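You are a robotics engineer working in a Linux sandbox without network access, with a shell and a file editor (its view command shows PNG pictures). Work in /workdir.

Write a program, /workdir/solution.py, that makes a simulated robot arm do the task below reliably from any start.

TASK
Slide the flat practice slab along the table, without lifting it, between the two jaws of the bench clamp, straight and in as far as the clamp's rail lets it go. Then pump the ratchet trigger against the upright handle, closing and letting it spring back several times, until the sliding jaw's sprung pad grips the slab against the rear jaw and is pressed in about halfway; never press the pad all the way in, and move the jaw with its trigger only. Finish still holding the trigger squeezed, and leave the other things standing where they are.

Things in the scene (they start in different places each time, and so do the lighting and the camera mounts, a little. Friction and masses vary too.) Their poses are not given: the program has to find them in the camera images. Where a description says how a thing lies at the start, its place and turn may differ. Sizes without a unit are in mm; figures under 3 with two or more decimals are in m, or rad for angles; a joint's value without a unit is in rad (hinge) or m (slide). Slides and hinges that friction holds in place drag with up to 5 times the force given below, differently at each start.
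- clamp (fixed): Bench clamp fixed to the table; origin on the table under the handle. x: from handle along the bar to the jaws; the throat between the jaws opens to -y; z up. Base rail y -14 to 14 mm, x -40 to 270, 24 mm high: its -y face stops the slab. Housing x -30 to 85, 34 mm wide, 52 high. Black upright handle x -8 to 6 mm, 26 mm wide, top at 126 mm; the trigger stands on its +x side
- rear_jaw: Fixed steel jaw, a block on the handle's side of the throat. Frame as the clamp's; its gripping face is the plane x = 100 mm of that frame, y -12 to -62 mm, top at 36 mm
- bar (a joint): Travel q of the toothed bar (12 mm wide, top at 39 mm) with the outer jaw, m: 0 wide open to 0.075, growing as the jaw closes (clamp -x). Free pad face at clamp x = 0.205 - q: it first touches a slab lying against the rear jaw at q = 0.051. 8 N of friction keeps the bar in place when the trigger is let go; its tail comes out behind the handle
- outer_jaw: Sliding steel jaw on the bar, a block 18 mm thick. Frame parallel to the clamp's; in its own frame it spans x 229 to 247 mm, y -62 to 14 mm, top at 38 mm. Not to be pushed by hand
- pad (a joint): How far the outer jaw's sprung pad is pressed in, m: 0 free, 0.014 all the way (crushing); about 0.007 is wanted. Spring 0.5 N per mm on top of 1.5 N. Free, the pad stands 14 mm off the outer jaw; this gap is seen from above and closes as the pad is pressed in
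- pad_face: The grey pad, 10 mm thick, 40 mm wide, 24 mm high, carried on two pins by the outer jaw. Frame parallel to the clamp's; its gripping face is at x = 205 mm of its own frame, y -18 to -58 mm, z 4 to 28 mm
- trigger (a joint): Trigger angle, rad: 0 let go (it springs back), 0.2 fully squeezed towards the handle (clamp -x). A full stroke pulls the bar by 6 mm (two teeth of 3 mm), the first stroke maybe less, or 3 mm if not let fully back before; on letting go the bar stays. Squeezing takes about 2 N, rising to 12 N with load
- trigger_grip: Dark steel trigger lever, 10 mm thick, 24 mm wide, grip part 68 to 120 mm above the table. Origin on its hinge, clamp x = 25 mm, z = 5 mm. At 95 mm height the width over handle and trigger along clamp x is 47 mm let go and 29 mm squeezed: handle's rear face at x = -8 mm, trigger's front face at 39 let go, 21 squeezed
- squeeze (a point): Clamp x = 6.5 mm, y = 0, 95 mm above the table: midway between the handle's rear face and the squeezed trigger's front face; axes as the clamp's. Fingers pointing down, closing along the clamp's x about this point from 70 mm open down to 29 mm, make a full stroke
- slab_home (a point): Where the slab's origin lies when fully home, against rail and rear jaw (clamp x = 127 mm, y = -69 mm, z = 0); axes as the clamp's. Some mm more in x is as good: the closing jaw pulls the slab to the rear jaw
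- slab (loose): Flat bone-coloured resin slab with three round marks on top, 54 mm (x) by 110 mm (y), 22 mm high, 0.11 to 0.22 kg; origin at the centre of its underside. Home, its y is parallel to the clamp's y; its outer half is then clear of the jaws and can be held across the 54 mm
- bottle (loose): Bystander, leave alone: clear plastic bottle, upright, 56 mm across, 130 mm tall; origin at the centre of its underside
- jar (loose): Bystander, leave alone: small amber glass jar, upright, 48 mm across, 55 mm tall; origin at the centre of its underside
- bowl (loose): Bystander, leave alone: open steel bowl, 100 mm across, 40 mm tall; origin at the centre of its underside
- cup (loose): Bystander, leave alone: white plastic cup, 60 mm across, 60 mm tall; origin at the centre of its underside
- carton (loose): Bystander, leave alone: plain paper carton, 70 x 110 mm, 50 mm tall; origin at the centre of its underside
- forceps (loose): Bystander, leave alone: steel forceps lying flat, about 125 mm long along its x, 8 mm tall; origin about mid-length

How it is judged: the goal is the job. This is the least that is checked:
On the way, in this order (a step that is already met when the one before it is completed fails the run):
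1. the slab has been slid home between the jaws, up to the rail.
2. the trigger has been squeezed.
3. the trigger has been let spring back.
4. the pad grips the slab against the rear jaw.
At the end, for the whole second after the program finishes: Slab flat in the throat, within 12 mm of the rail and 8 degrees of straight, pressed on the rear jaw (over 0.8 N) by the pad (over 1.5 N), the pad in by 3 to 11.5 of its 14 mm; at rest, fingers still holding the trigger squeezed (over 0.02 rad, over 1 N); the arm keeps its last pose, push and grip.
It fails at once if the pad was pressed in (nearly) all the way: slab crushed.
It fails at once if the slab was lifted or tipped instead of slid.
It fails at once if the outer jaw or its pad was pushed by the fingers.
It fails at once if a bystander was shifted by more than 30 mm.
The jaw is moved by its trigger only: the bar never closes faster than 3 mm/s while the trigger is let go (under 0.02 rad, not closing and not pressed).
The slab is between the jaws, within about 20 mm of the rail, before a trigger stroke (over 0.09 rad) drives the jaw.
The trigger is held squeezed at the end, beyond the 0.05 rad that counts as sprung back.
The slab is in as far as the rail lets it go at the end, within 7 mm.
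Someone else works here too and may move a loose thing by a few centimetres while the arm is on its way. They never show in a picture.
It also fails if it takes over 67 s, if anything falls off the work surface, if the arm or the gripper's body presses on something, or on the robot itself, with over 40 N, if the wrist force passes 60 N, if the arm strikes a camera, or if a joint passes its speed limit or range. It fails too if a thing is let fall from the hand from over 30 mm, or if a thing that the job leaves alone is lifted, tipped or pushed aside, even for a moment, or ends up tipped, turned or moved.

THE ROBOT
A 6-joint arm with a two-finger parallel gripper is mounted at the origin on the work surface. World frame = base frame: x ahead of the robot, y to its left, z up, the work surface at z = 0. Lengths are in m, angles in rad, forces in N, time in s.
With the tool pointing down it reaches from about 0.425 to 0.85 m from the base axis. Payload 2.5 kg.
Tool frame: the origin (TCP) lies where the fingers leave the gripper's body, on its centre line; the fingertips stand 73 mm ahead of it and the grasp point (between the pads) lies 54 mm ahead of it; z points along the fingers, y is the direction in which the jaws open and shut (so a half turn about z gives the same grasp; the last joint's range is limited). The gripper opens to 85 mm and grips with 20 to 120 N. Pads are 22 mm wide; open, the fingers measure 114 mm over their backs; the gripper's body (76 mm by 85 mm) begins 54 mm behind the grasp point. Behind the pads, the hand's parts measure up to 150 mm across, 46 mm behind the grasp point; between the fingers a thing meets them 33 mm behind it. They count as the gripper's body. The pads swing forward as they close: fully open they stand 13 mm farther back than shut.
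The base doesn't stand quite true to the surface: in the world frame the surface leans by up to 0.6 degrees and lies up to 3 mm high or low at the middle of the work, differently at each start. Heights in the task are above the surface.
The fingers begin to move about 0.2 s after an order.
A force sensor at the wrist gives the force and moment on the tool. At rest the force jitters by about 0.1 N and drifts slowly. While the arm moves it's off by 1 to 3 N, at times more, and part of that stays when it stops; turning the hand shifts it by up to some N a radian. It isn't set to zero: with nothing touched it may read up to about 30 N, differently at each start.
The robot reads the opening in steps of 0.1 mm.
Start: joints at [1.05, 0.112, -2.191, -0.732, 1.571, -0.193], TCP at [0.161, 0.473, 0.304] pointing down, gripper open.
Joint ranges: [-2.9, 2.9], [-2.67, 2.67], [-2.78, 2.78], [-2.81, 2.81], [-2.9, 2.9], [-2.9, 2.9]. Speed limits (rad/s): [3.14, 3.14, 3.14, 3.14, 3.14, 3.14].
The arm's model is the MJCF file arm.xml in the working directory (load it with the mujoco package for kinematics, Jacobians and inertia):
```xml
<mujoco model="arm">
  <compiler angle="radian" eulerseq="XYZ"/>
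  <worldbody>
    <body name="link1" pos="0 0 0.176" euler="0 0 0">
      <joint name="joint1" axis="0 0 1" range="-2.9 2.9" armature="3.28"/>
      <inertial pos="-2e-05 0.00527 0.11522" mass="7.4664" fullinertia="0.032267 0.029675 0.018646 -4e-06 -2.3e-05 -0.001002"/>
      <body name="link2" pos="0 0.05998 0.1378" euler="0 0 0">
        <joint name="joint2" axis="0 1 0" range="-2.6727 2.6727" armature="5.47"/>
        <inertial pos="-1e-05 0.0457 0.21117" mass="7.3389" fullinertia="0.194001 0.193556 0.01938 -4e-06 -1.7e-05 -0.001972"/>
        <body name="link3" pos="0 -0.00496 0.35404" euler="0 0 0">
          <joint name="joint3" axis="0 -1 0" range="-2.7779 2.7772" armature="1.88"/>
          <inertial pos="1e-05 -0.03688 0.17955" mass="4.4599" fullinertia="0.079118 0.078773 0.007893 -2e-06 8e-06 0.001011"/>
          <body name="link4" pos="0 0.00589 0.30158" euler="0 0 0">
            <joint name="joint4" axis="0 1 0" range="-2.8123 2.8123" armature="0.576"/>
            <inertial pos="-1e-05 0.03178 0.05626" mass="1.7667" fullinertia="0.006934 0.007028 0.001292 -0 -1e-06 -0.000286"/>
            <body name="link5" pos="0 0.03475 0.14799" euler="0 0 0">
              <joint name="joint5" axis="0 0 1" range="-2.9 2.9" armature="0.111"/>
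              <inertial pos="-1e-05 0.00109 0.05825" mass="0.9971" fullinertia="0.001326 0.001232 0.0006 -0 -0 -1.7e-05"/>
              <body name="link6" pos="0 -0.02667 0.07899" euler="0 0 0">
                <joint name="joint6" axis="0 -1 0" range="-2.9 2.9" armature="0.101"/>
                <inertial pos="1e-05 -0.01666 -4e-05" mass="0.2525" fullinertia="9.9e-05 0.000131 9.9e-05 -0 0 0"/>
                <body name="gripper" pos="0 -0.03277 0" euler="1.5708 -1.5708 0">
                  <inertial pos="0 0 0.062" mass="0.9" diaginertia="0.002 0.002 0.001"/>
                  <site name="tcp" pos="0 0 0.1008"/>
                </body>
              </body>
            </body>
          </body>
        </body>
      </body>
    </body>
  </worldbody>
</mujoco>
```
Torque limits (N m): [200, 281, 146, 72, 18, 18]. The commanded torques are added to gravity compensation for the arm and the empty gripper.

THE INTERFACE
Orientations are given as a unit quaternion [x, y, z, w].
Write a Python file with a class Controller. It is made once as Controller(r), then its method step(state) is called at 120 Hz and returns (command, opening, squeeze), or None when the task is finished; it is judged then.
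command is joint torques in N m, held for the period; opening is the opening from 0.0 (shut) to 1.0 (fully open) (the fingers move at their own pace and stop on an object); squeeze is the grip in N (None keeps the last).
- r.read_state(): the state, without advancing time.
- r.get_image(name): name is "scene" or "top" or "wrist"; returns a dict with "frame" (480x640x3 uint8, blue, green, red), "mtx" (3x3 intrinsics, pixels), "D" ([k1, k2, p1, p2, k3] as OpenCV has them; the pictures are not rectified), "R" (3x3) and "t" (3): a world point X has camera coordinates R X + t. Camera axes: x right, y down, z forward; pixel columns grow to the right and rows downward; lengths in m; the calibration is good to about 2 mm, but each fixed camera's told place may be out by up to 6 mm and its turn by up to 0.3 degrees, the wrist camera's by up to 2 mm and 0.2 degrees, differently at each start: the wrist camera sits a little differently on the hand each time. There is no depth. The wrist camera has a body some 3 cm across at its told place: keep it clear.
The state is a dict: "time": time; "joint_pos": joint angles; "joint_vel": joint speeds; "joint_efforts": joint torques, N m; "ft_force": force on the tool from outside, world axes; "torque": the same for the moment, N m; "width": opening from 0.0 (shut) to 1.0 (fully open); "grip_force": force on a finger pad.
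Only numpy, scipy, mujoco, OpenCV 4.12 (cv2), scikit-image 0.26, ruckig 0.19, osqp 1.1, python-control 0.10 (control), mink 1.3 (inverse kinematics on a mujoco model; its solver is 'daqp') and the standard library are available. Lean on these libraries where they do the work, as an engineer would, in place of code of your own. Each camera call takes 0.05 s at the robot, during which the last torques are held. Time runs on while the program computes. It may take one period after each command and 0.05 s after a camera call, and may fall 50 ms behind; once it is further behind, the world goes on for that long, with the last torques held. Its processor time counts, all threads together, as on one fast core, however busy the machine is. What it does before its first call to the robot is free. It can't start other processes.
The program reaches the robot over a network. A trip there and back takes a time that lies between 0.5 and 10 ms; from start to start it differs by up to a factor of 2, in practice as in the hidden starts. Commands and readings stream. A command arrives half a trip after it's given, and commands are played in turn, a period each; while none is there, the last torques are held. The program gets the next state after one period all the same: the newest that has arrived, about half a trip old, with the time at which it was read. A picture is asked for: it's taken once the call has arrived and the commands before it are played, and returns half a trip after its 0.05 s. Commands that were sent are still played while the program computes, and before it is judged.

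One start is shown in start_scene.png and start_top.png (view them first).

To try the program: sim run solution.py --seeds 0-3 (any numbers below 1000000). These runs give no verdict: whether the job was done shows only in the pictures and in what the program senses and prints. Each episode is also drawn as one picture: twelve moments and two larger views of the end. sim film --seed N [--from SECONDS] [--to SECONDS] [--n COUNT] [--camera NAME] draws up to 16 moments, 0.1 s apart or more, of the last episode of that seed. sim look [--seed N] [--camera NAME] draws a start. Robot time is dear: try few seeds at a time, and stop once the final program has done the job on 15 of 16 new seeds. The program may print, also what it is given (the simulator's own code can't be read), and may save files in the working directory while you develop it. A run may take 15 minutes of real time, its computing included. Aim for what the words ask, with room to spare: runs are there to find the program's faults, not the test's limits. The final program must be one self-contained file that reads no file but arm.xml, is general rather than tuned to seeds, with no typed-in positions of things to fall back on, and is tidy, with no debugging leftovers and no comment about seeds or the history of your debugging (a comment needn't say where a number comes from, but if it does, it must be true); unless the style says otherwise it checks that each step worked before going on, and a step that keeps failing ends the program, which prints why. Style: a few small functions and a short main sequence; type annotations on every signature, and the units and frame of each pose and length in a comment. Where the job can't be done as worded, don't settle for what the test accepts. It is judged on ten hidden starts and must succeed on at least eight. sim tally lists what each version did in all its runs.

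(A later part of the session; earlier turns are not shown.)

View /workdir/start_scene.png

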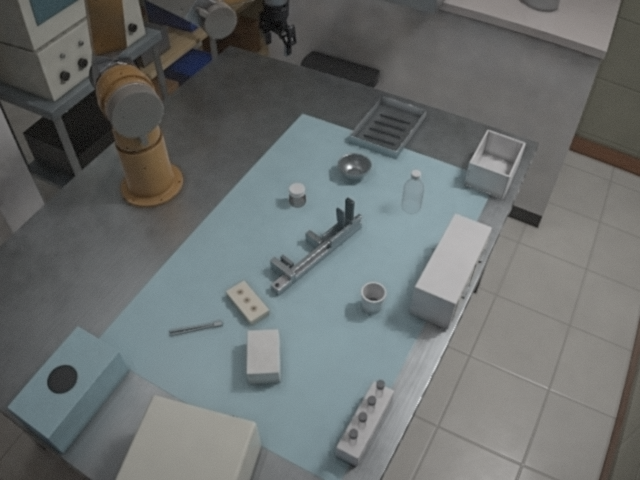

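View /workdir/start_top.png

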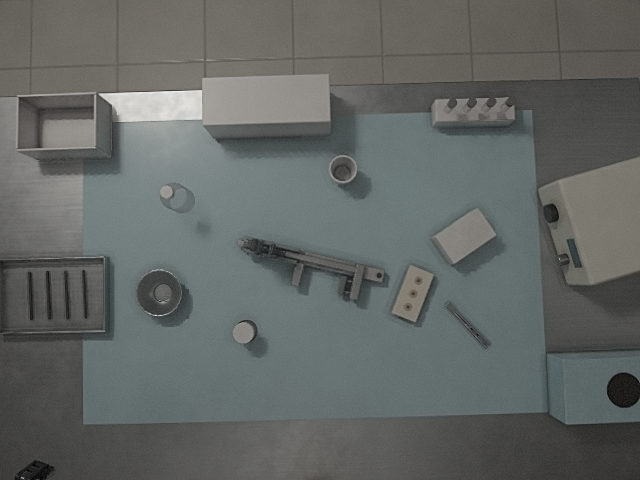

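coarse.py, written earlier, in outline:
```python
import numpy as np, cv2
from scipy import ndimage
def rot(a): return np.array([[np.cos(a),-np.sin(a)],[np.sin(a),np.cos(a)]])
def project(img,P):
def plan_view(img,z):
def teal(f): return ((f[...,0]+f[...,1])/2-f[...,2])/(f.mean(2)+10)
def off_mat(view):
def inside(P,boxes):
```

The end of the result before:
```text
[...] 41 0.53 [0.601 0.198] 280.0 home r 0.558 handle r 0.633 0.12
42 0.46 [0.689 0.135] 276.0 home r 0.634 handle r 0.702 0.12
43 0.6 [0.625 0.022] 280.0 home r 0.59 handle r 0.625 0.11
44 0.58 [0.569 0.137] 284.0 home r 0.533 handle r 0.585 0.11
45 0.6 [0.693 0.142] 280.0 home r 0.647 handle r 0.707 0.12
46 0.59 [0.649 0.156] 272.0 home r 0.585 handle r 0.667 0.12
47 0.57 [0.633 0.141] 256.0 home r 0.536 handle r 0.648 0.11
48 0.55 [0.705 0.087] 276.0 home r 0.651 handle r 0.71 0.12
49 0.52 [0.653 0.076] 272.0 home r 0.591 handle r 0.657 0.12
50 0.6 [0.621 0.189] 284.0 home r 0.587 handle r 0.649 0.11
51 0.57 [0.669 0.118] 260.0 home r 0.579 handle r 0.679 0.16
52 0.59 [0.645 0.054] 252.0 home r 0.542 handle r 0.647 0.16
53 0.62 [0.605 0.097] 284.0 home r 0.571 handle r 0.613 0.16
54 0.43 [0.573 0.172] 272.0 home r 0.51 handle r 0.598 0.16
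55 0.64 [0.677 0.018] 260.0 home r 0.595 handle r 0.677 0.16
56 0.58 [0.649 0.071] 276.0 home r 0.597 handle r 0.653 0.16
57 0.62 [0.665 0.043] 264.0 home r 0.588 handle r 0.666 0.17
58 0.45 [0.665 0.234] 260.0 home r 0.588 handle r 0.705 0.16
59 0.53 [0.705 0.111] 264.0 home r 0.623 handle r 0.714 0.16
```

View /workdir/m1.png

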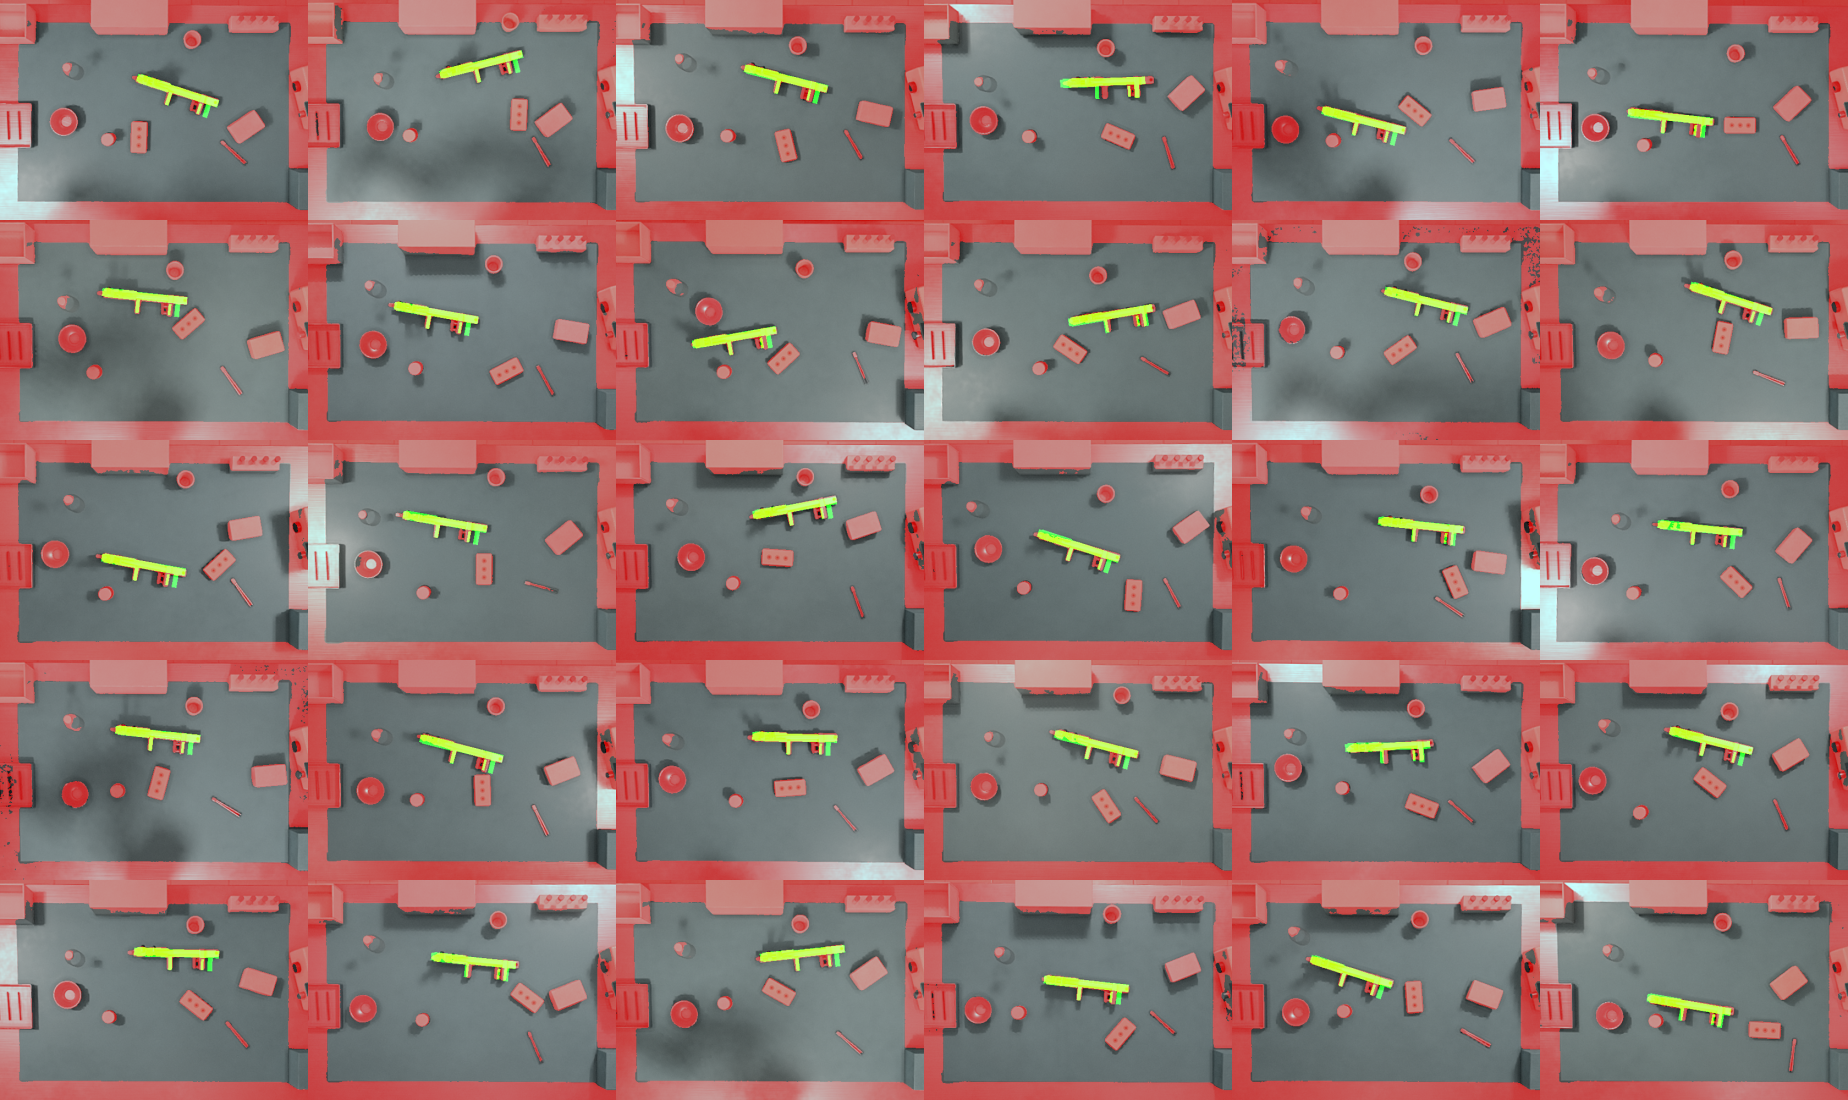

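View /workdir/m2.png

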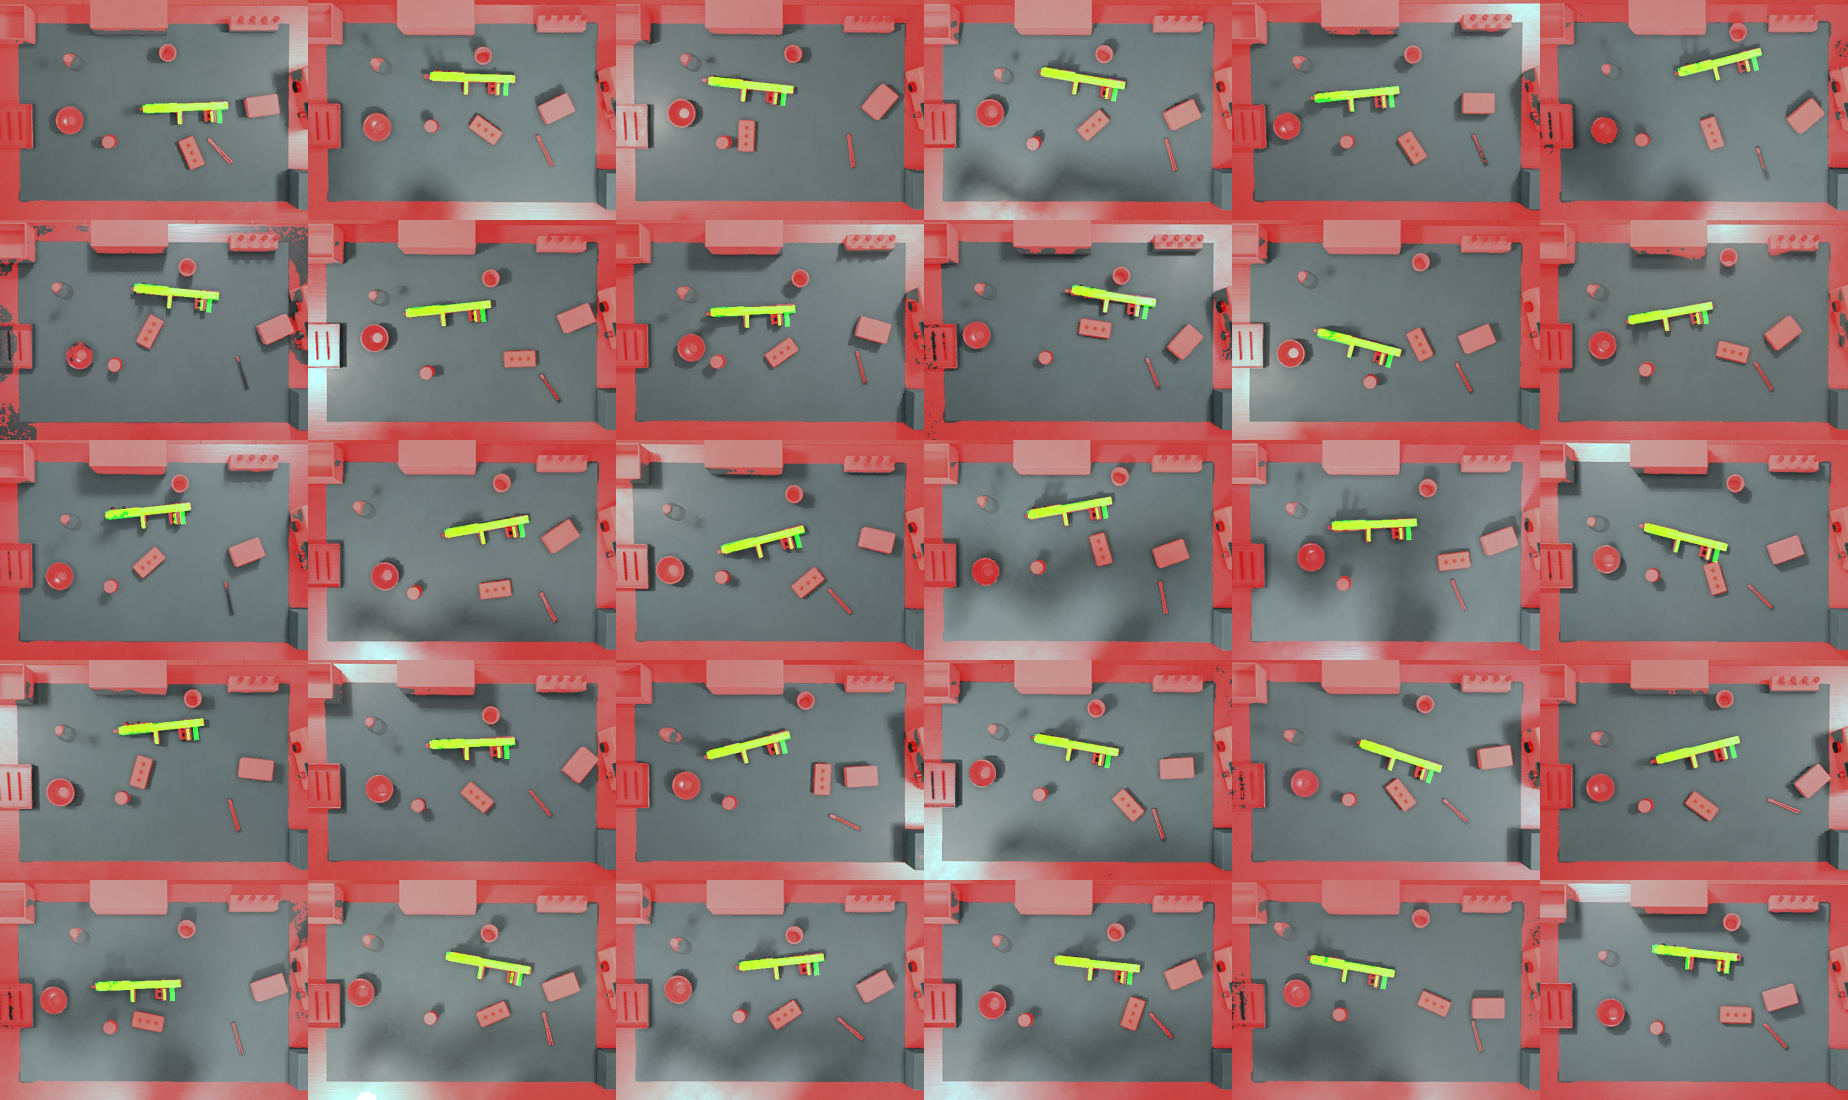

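```bash
cd /workdir; cat coarse.py > probe2.py; cat >> probe2.py <<'E'
import mujoco, ruckig, pickle
from scipy.spatial.transform import Rotation
DT=1/120
def tool_R(yaw):
    c,s=np.cos(yaw),np.sin(yaw); return np.array([[c,s,0],[s,-c,0],[0,0,-1.]])
class Controller:
    def __init__(s,r):
        s.r=r;s.m=mujoco.MjModel.from_xml_path('arm.xml');s.m.opt.gravity[:]=0;s.d=mujoco.MjData(s.m)
        s.g=None;s.I=np.zeros(6);s.open=1.;s.log=[];s.ims=[];s.v=np.zeros(4);s.a=np.zeros(4)
    def move(s,goal,v=.5,a=1.5):
        i=ruckig.InputParameter(4);i.current_position=list(s.ref);i.target_position=list(goal)
        i.max_velocity=[v,v,v,1.8];i.max_acceleration=[a,a,a,6];i.max_jerk=[10,10,10,40];i.synchronization=ruckig.Synchronization.Phase
        T=ruckig.Trajectory(4);ruckig.Ruckig(4).calculate(i,T)
        for t in np.arange(DT,T.duration+DT,DT):
            s.ref,s.v,s.a=map(np.array,T.at_time(min(t,T.duration)));yield
    def wait(s,t):
        for _ in range(int(t/DT)):yield
    def snap(s,n='wrist'):
        yield from s.wait(.5)
        i=s.r.get_image(n);i['q']=s.st['joint_pos'];s.ims.append(i);yield
    def main(s):
        top=s.r.get_image('top');s.ims.append(top);_,c=find_clamp(off_mat(plan_view(top,.025)));s.c=c
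        yield
        s.ref=np.r_[s.p,np.arctan2(s.R[1,0],s.R[0,0])]
        yaw=c[2]+np.pi/2-2*np.pi
        at=lambda x,y,z,dy=0:np.r_[c[:2]+rot(c[2])@[x,y],z,yaw+dy]
        yield from s.move(at(.06,-.16,.24));yield from s.snap();yield from s.snap('top')
        yield from s.move(at(.14,-.08,.24));yield from s.snap()
        yield from s.move(at(.16,-.08,.15),.1);yield from s.snap()
        yield from s.move(at(.16,-.12,.15),.03);s.open=.34
        yield from s.move(at(.16,-.08,.15),.03);s.open=.82
        yield from s.move(at(.14,-.06,.24))
        yield from s.move(at(.0065,0,.24));yield from s.snap()
        pickle.dump((s.log,s.ims,c),open('data/probe2.pkl','wb'))
    def step(s,st):
        s.st=st;m,d=s.m,s.d;d.qpos[:]=st['joint_pos'];d.qvel[:]=st['joint_vel'];mujoco.mj_forward(m,d)
        s.p=d.site_xpos[0].copy();s.R=d.site_xmat[0].reshape(3,3).copy()
        if s.g is None: s.ref=np.r_[s.p,np.arctan2(s.R[1,0],s.R[0,0])];s.g=s.main()
        try: next(s.g)
        except StopIteration: return None
        J=np.zeros((6,6));mujoco.mj_jacSite(m,d,J[:3],J[3:],0)
        e=np.r_[s.ref[:3]-s.p,Rotation.from_matrix(tool_R(s.ref[3])@s.R.T).as_rotvec()]
        six=lambda v:np.r_[v[:3],0,0,v[3]]
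        eq,vq,aq=np.linalg.solve(J,np.c_[e,six(s.v),six(s.a)]).T
        s.I+=eq*DT*2000
        tau=np.zeros(6);mujoco.mj_mulM(m,d,tau,aq+450*eq+34*(vq-d.qvel)+s.I);tau+=d.qfrc_bias
        s.log.append(np.r_[st['time'],e,tau,d.qvel,st['ft_force'],st['width'],s.open,vq,st['joint_efforts']])
        return tau,s.open,20.
E
sim run probe2.py --seeds 0; python -c "import matplotlib;print('mpl')"; cat > pl.py <<'E'
import numpy as np,cv2
def plot(t,groups,fn,W=1700,H=210):
    cols=[(0,0,220),(0,150,0),(220,0,0),(0,150,200),(180,0,180),(150,150,0),(0,0,0)]
    o=[]
    for name,Y in groups.items():
        Y=np.asarray(Y).reshape(len(t),-1);im=np.full((H,W,3),255,np.uint8);lo,hi=Y.min(),Y.max()+1e-9
        fx=lambda x:(60+(x-t[0])/(t[-1]-t[0])*(W-70));fy=lambda y:H-15-(y-lo)/(hi-lo)*(H-30)
        for x in np.arange(np.ceil(t[0]),t[-1]):cv2.line(im,(int(fx(x)),0),(int(fx(x)),H),(225,)*3);cv2.putText(im,f'{x:.0f}',(int(fx(x)),H-2),0,.35,(0,0,0))
        for y in np.linspace(lo,hi,5):cv2.line(im,(60,int(fy(y))),(W,int(fy(y))),(225,)*3);cv2.putText(im,f'{y:.3g}',(0,int(fy(y))),0,.4,(0,0,0))
        for k in range(Y.shape[1]):cv2.polylines(im,[np.c_[fx(t),fy(Y[:,k])].astype(np.int32)],False,cols[k%7],1,cv2.LINE_AA)
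        cv2.putText(im,name,(70,14),0,.5,(0,0,0));o.append(im)
    cv2.imwrite(fn,np.vstack(o))
E
python -c "
from pl import *;import pickle
L,ims,c=pickle.load(open('data/probe2.pkl','rb'));L=np.array(L)
plot(L[:,0],dict(e=L[:,1:4]*1e3,er=L[:,4:7]*1e3,tau=L[:,7:10],tauw=L[:,10:13],qd=L[:,13:19],f=L[:,19:22],w=L[:,22:24]),'m1.png',H=170)
w=[i['frame'] for i in ims]
cv2.imwrite('m2.png',np.vstack([np.hstack(w[:3]),np.hstack(w[3:])]))
"
```

View /workdir/m1.png

View /workdir/m2.png

```text
seed 0: ran (11.72 s, 0.17 s of it while the program computed)
  peaks (forces smoothed over 0.04 s; joint_speed as a share of its limit): {'wrist_N': 2.39, 'joint_speed': 0.5}
seed 0 drawn, picture: /workdir/pics/film_2_0.png
1 run
mpl
```

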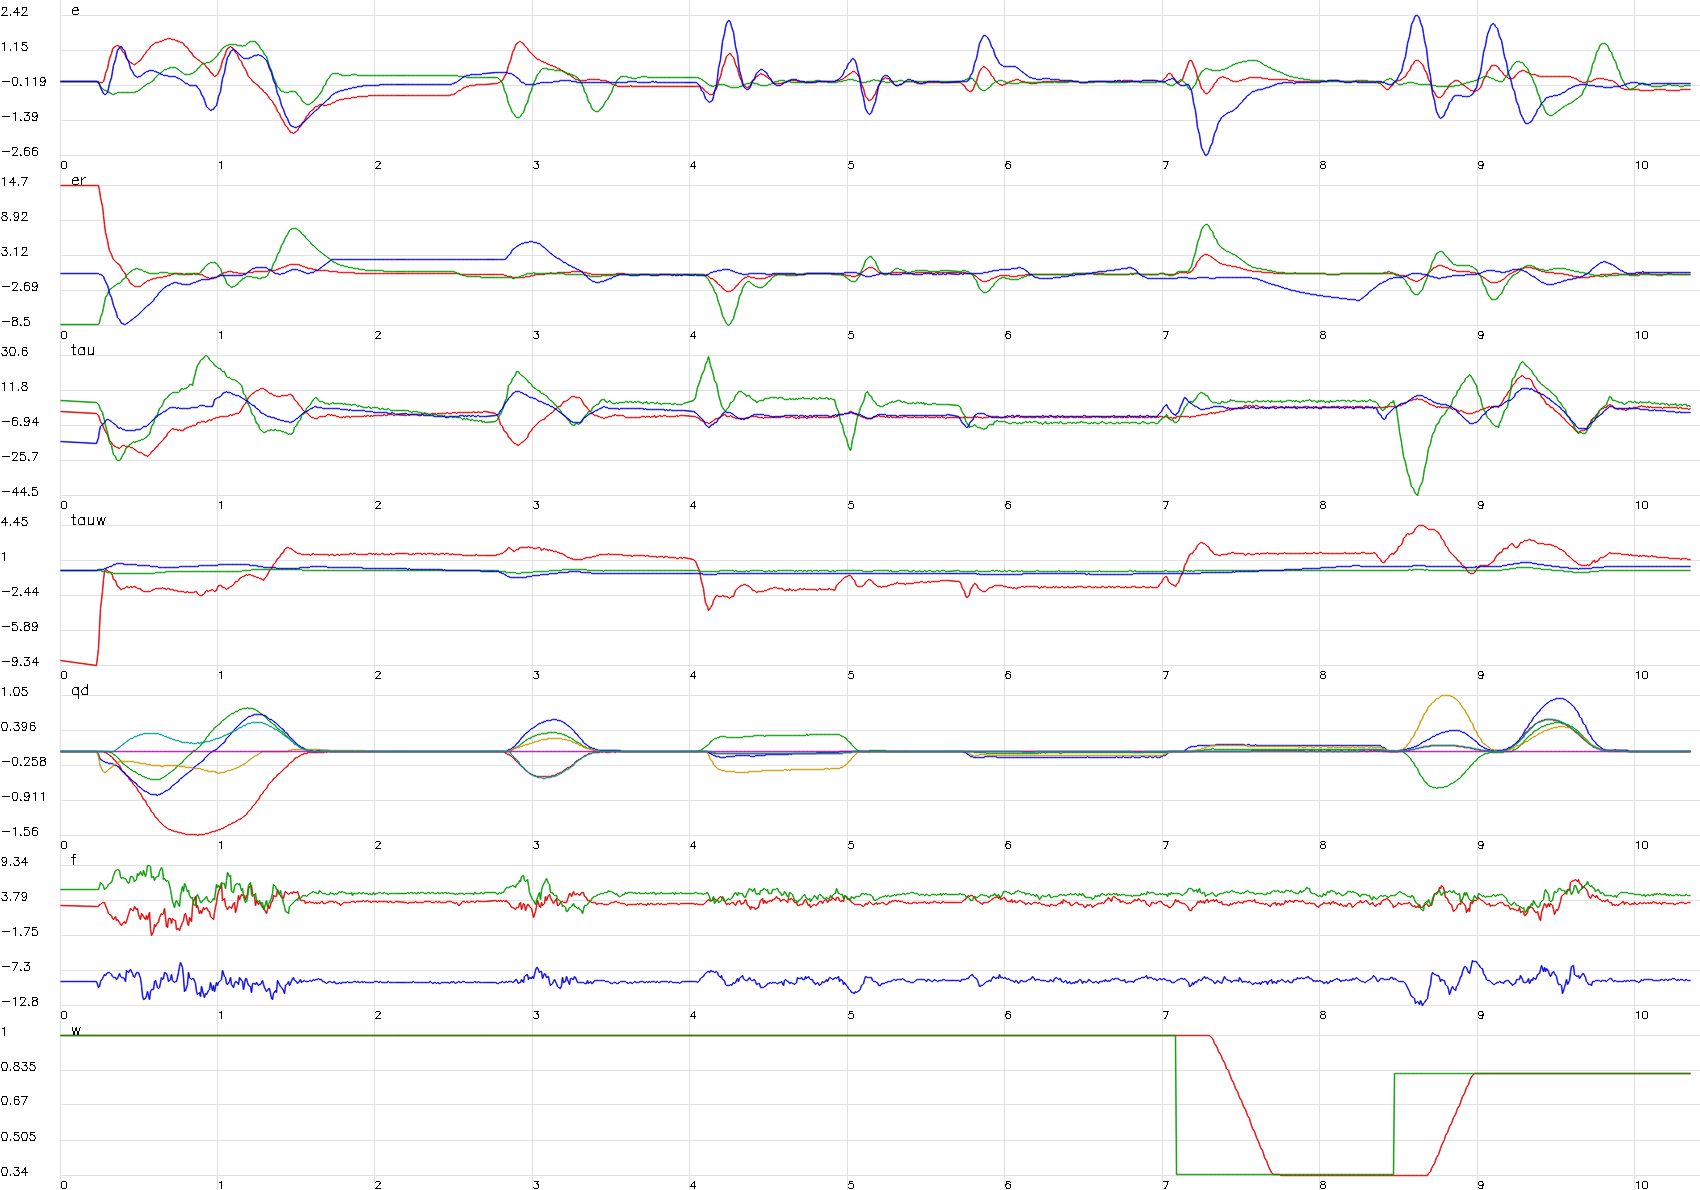

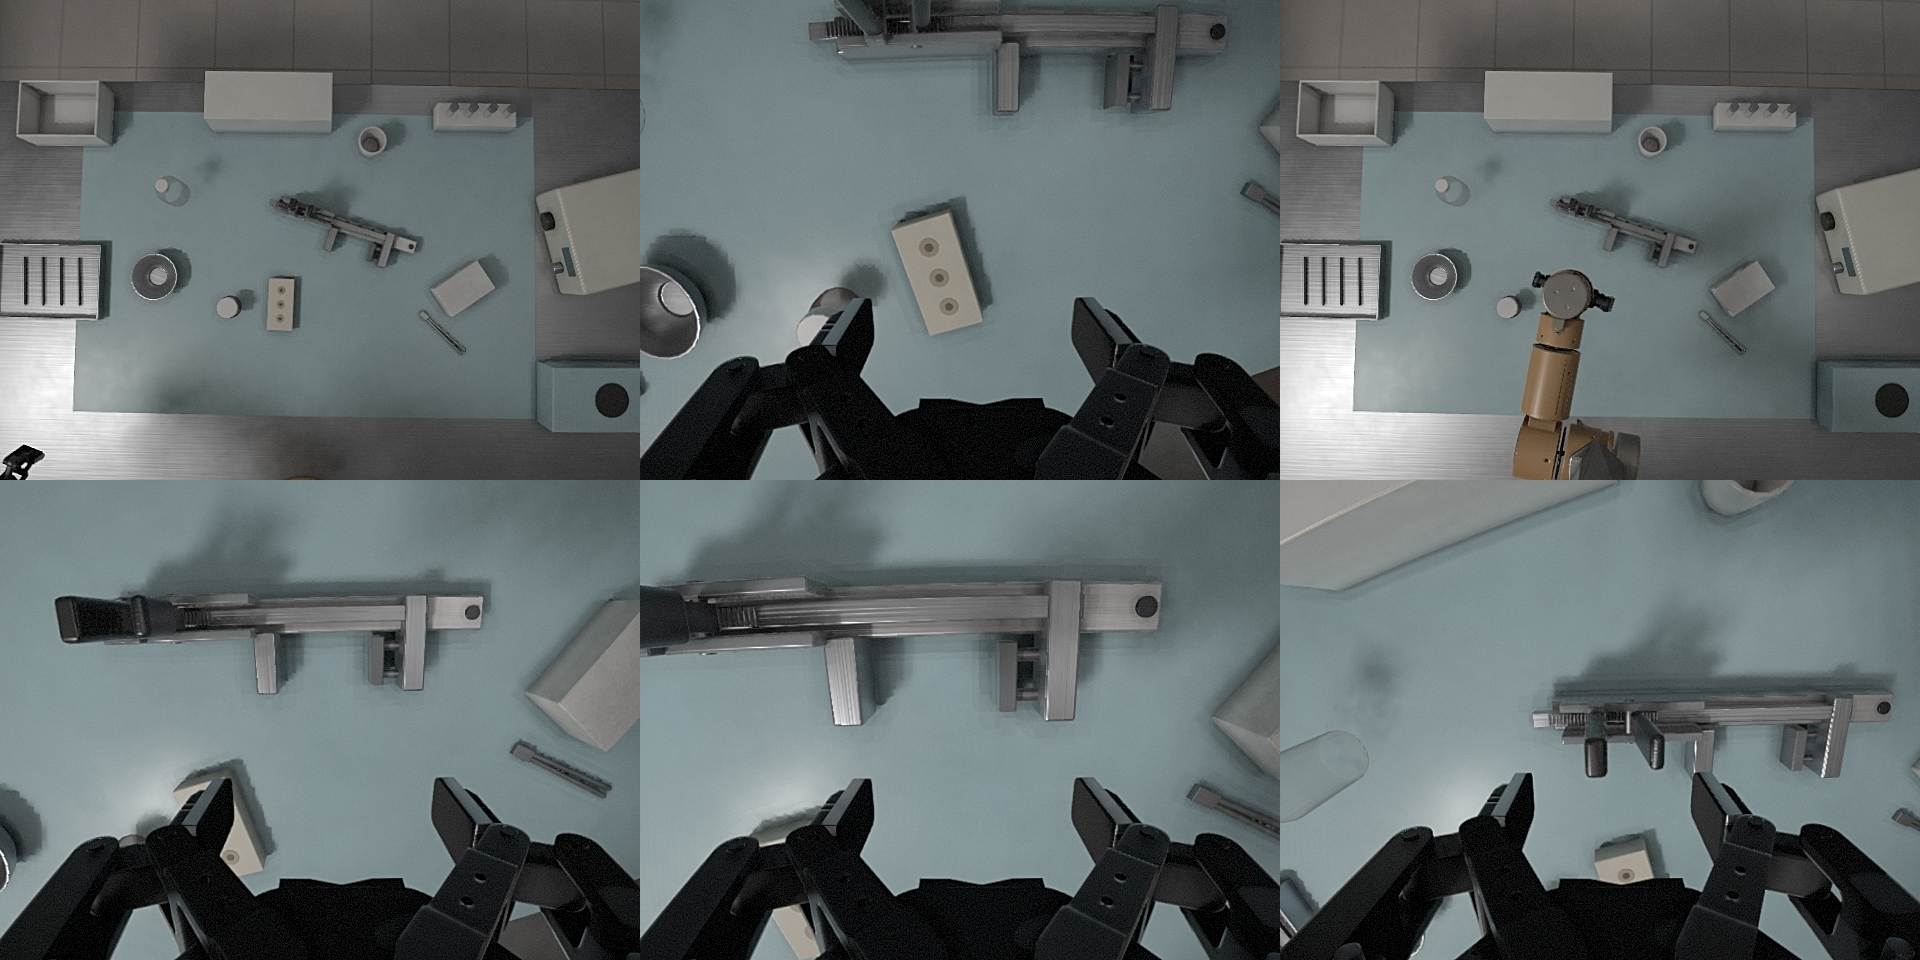

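```bash
cd /workdir; cat > fit.py <<'E'
from coarse import *
from scipy.optimize import least_squares
def clamp_boxes(q,p):
    b=np.array([(-40,270,-14,14,0,24),(-30,85,-17,17,0,52),(85,100,-62,-12,0,36),(-8,6,-13,13,50,126),(29,39,-12,12,50,120),
      (-30,229,-6,6,27,39),(229,247,-62,14,2,38),(205,215,-58,-18,4,28)])/1e3
    b[5:,:2]-=q;b[7,:2]+=p
    return b.reshape(-1,3,2)
def draw(img,x,S=4):
    f=cv2.resize(img['frame'],None,fx=S,fy=S,interpolation=cv2.INTER_CUBIC);f=np.clip(f*1.5,0,255).astype(np.uint8)
    for b in clamp_boxes(x[4],x[5]):
        C=np.array([[b[0,i],b[1,j],b[2,1]] for i,j in((0,0),(0,1),(1,1),(1,0))])
        C[:,:2]=C[:,:2]@rot(x[3]).T;C+=x[:3]
        cv2.polylines(f,[((project(img,C)+.5)*S-.5).round().astype(np.int32)],True,(0,0,255),1)
    return f
E
python -c "
from fit import *;import pickle
L,ims,c=pickle.load(open('data/probe2.pkl','rb'))
z=lambda f,S:np.clip(cv2.resize(f,None,fx=S,fy=S,interpolation=cv2.INTER_CUBIC)*1.5,0,255).astype(np.uint8)
cv2.imwrite('m1.png',np.vstack([z(ims[3]['frame'][90:225,50:500],4),z(ims[4]['frame'][90:255,90:540],4),z(ims[5]['frame'][195:310,190:640],4)]))
L=np.array(L)
for j in range(6):
  v=L[:,13+j];m=(abs(v)>.01)&(((L[:,0]>6.1)&(L[:,0]<6.9))|((L[:,0]>7.6)&(L[:,0]<8.3)))
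  if m.any():print(j,L[m&(v>0),7+j].mean(),L[m&(v<0),7+j].mean())
print(L[(L[:,0]>2)&(L[:,0]<2.4),13:19].std(0))
"
```

View /workdir/m1.png

```text
0 2.3625414657368498 nan
1 5.857044907669422 -5.73428675129106
2 2.277516572517377 -2.276993445757767
3 1.656464420655733 -1.662299880346583
5 0.378298420965799 -0.34427467046925303
[0.00110462 0.00098819 0.00109    0.00133503 0.00091752 0.00091201]
<string>:9: RuntimeWarning: Mean of empty slice.
numpy/_core/_methods.py:144: RuntimeWarning: invalid value encountered in scalar divide
  ret = ret.dtype.type(ret / rcount)
```

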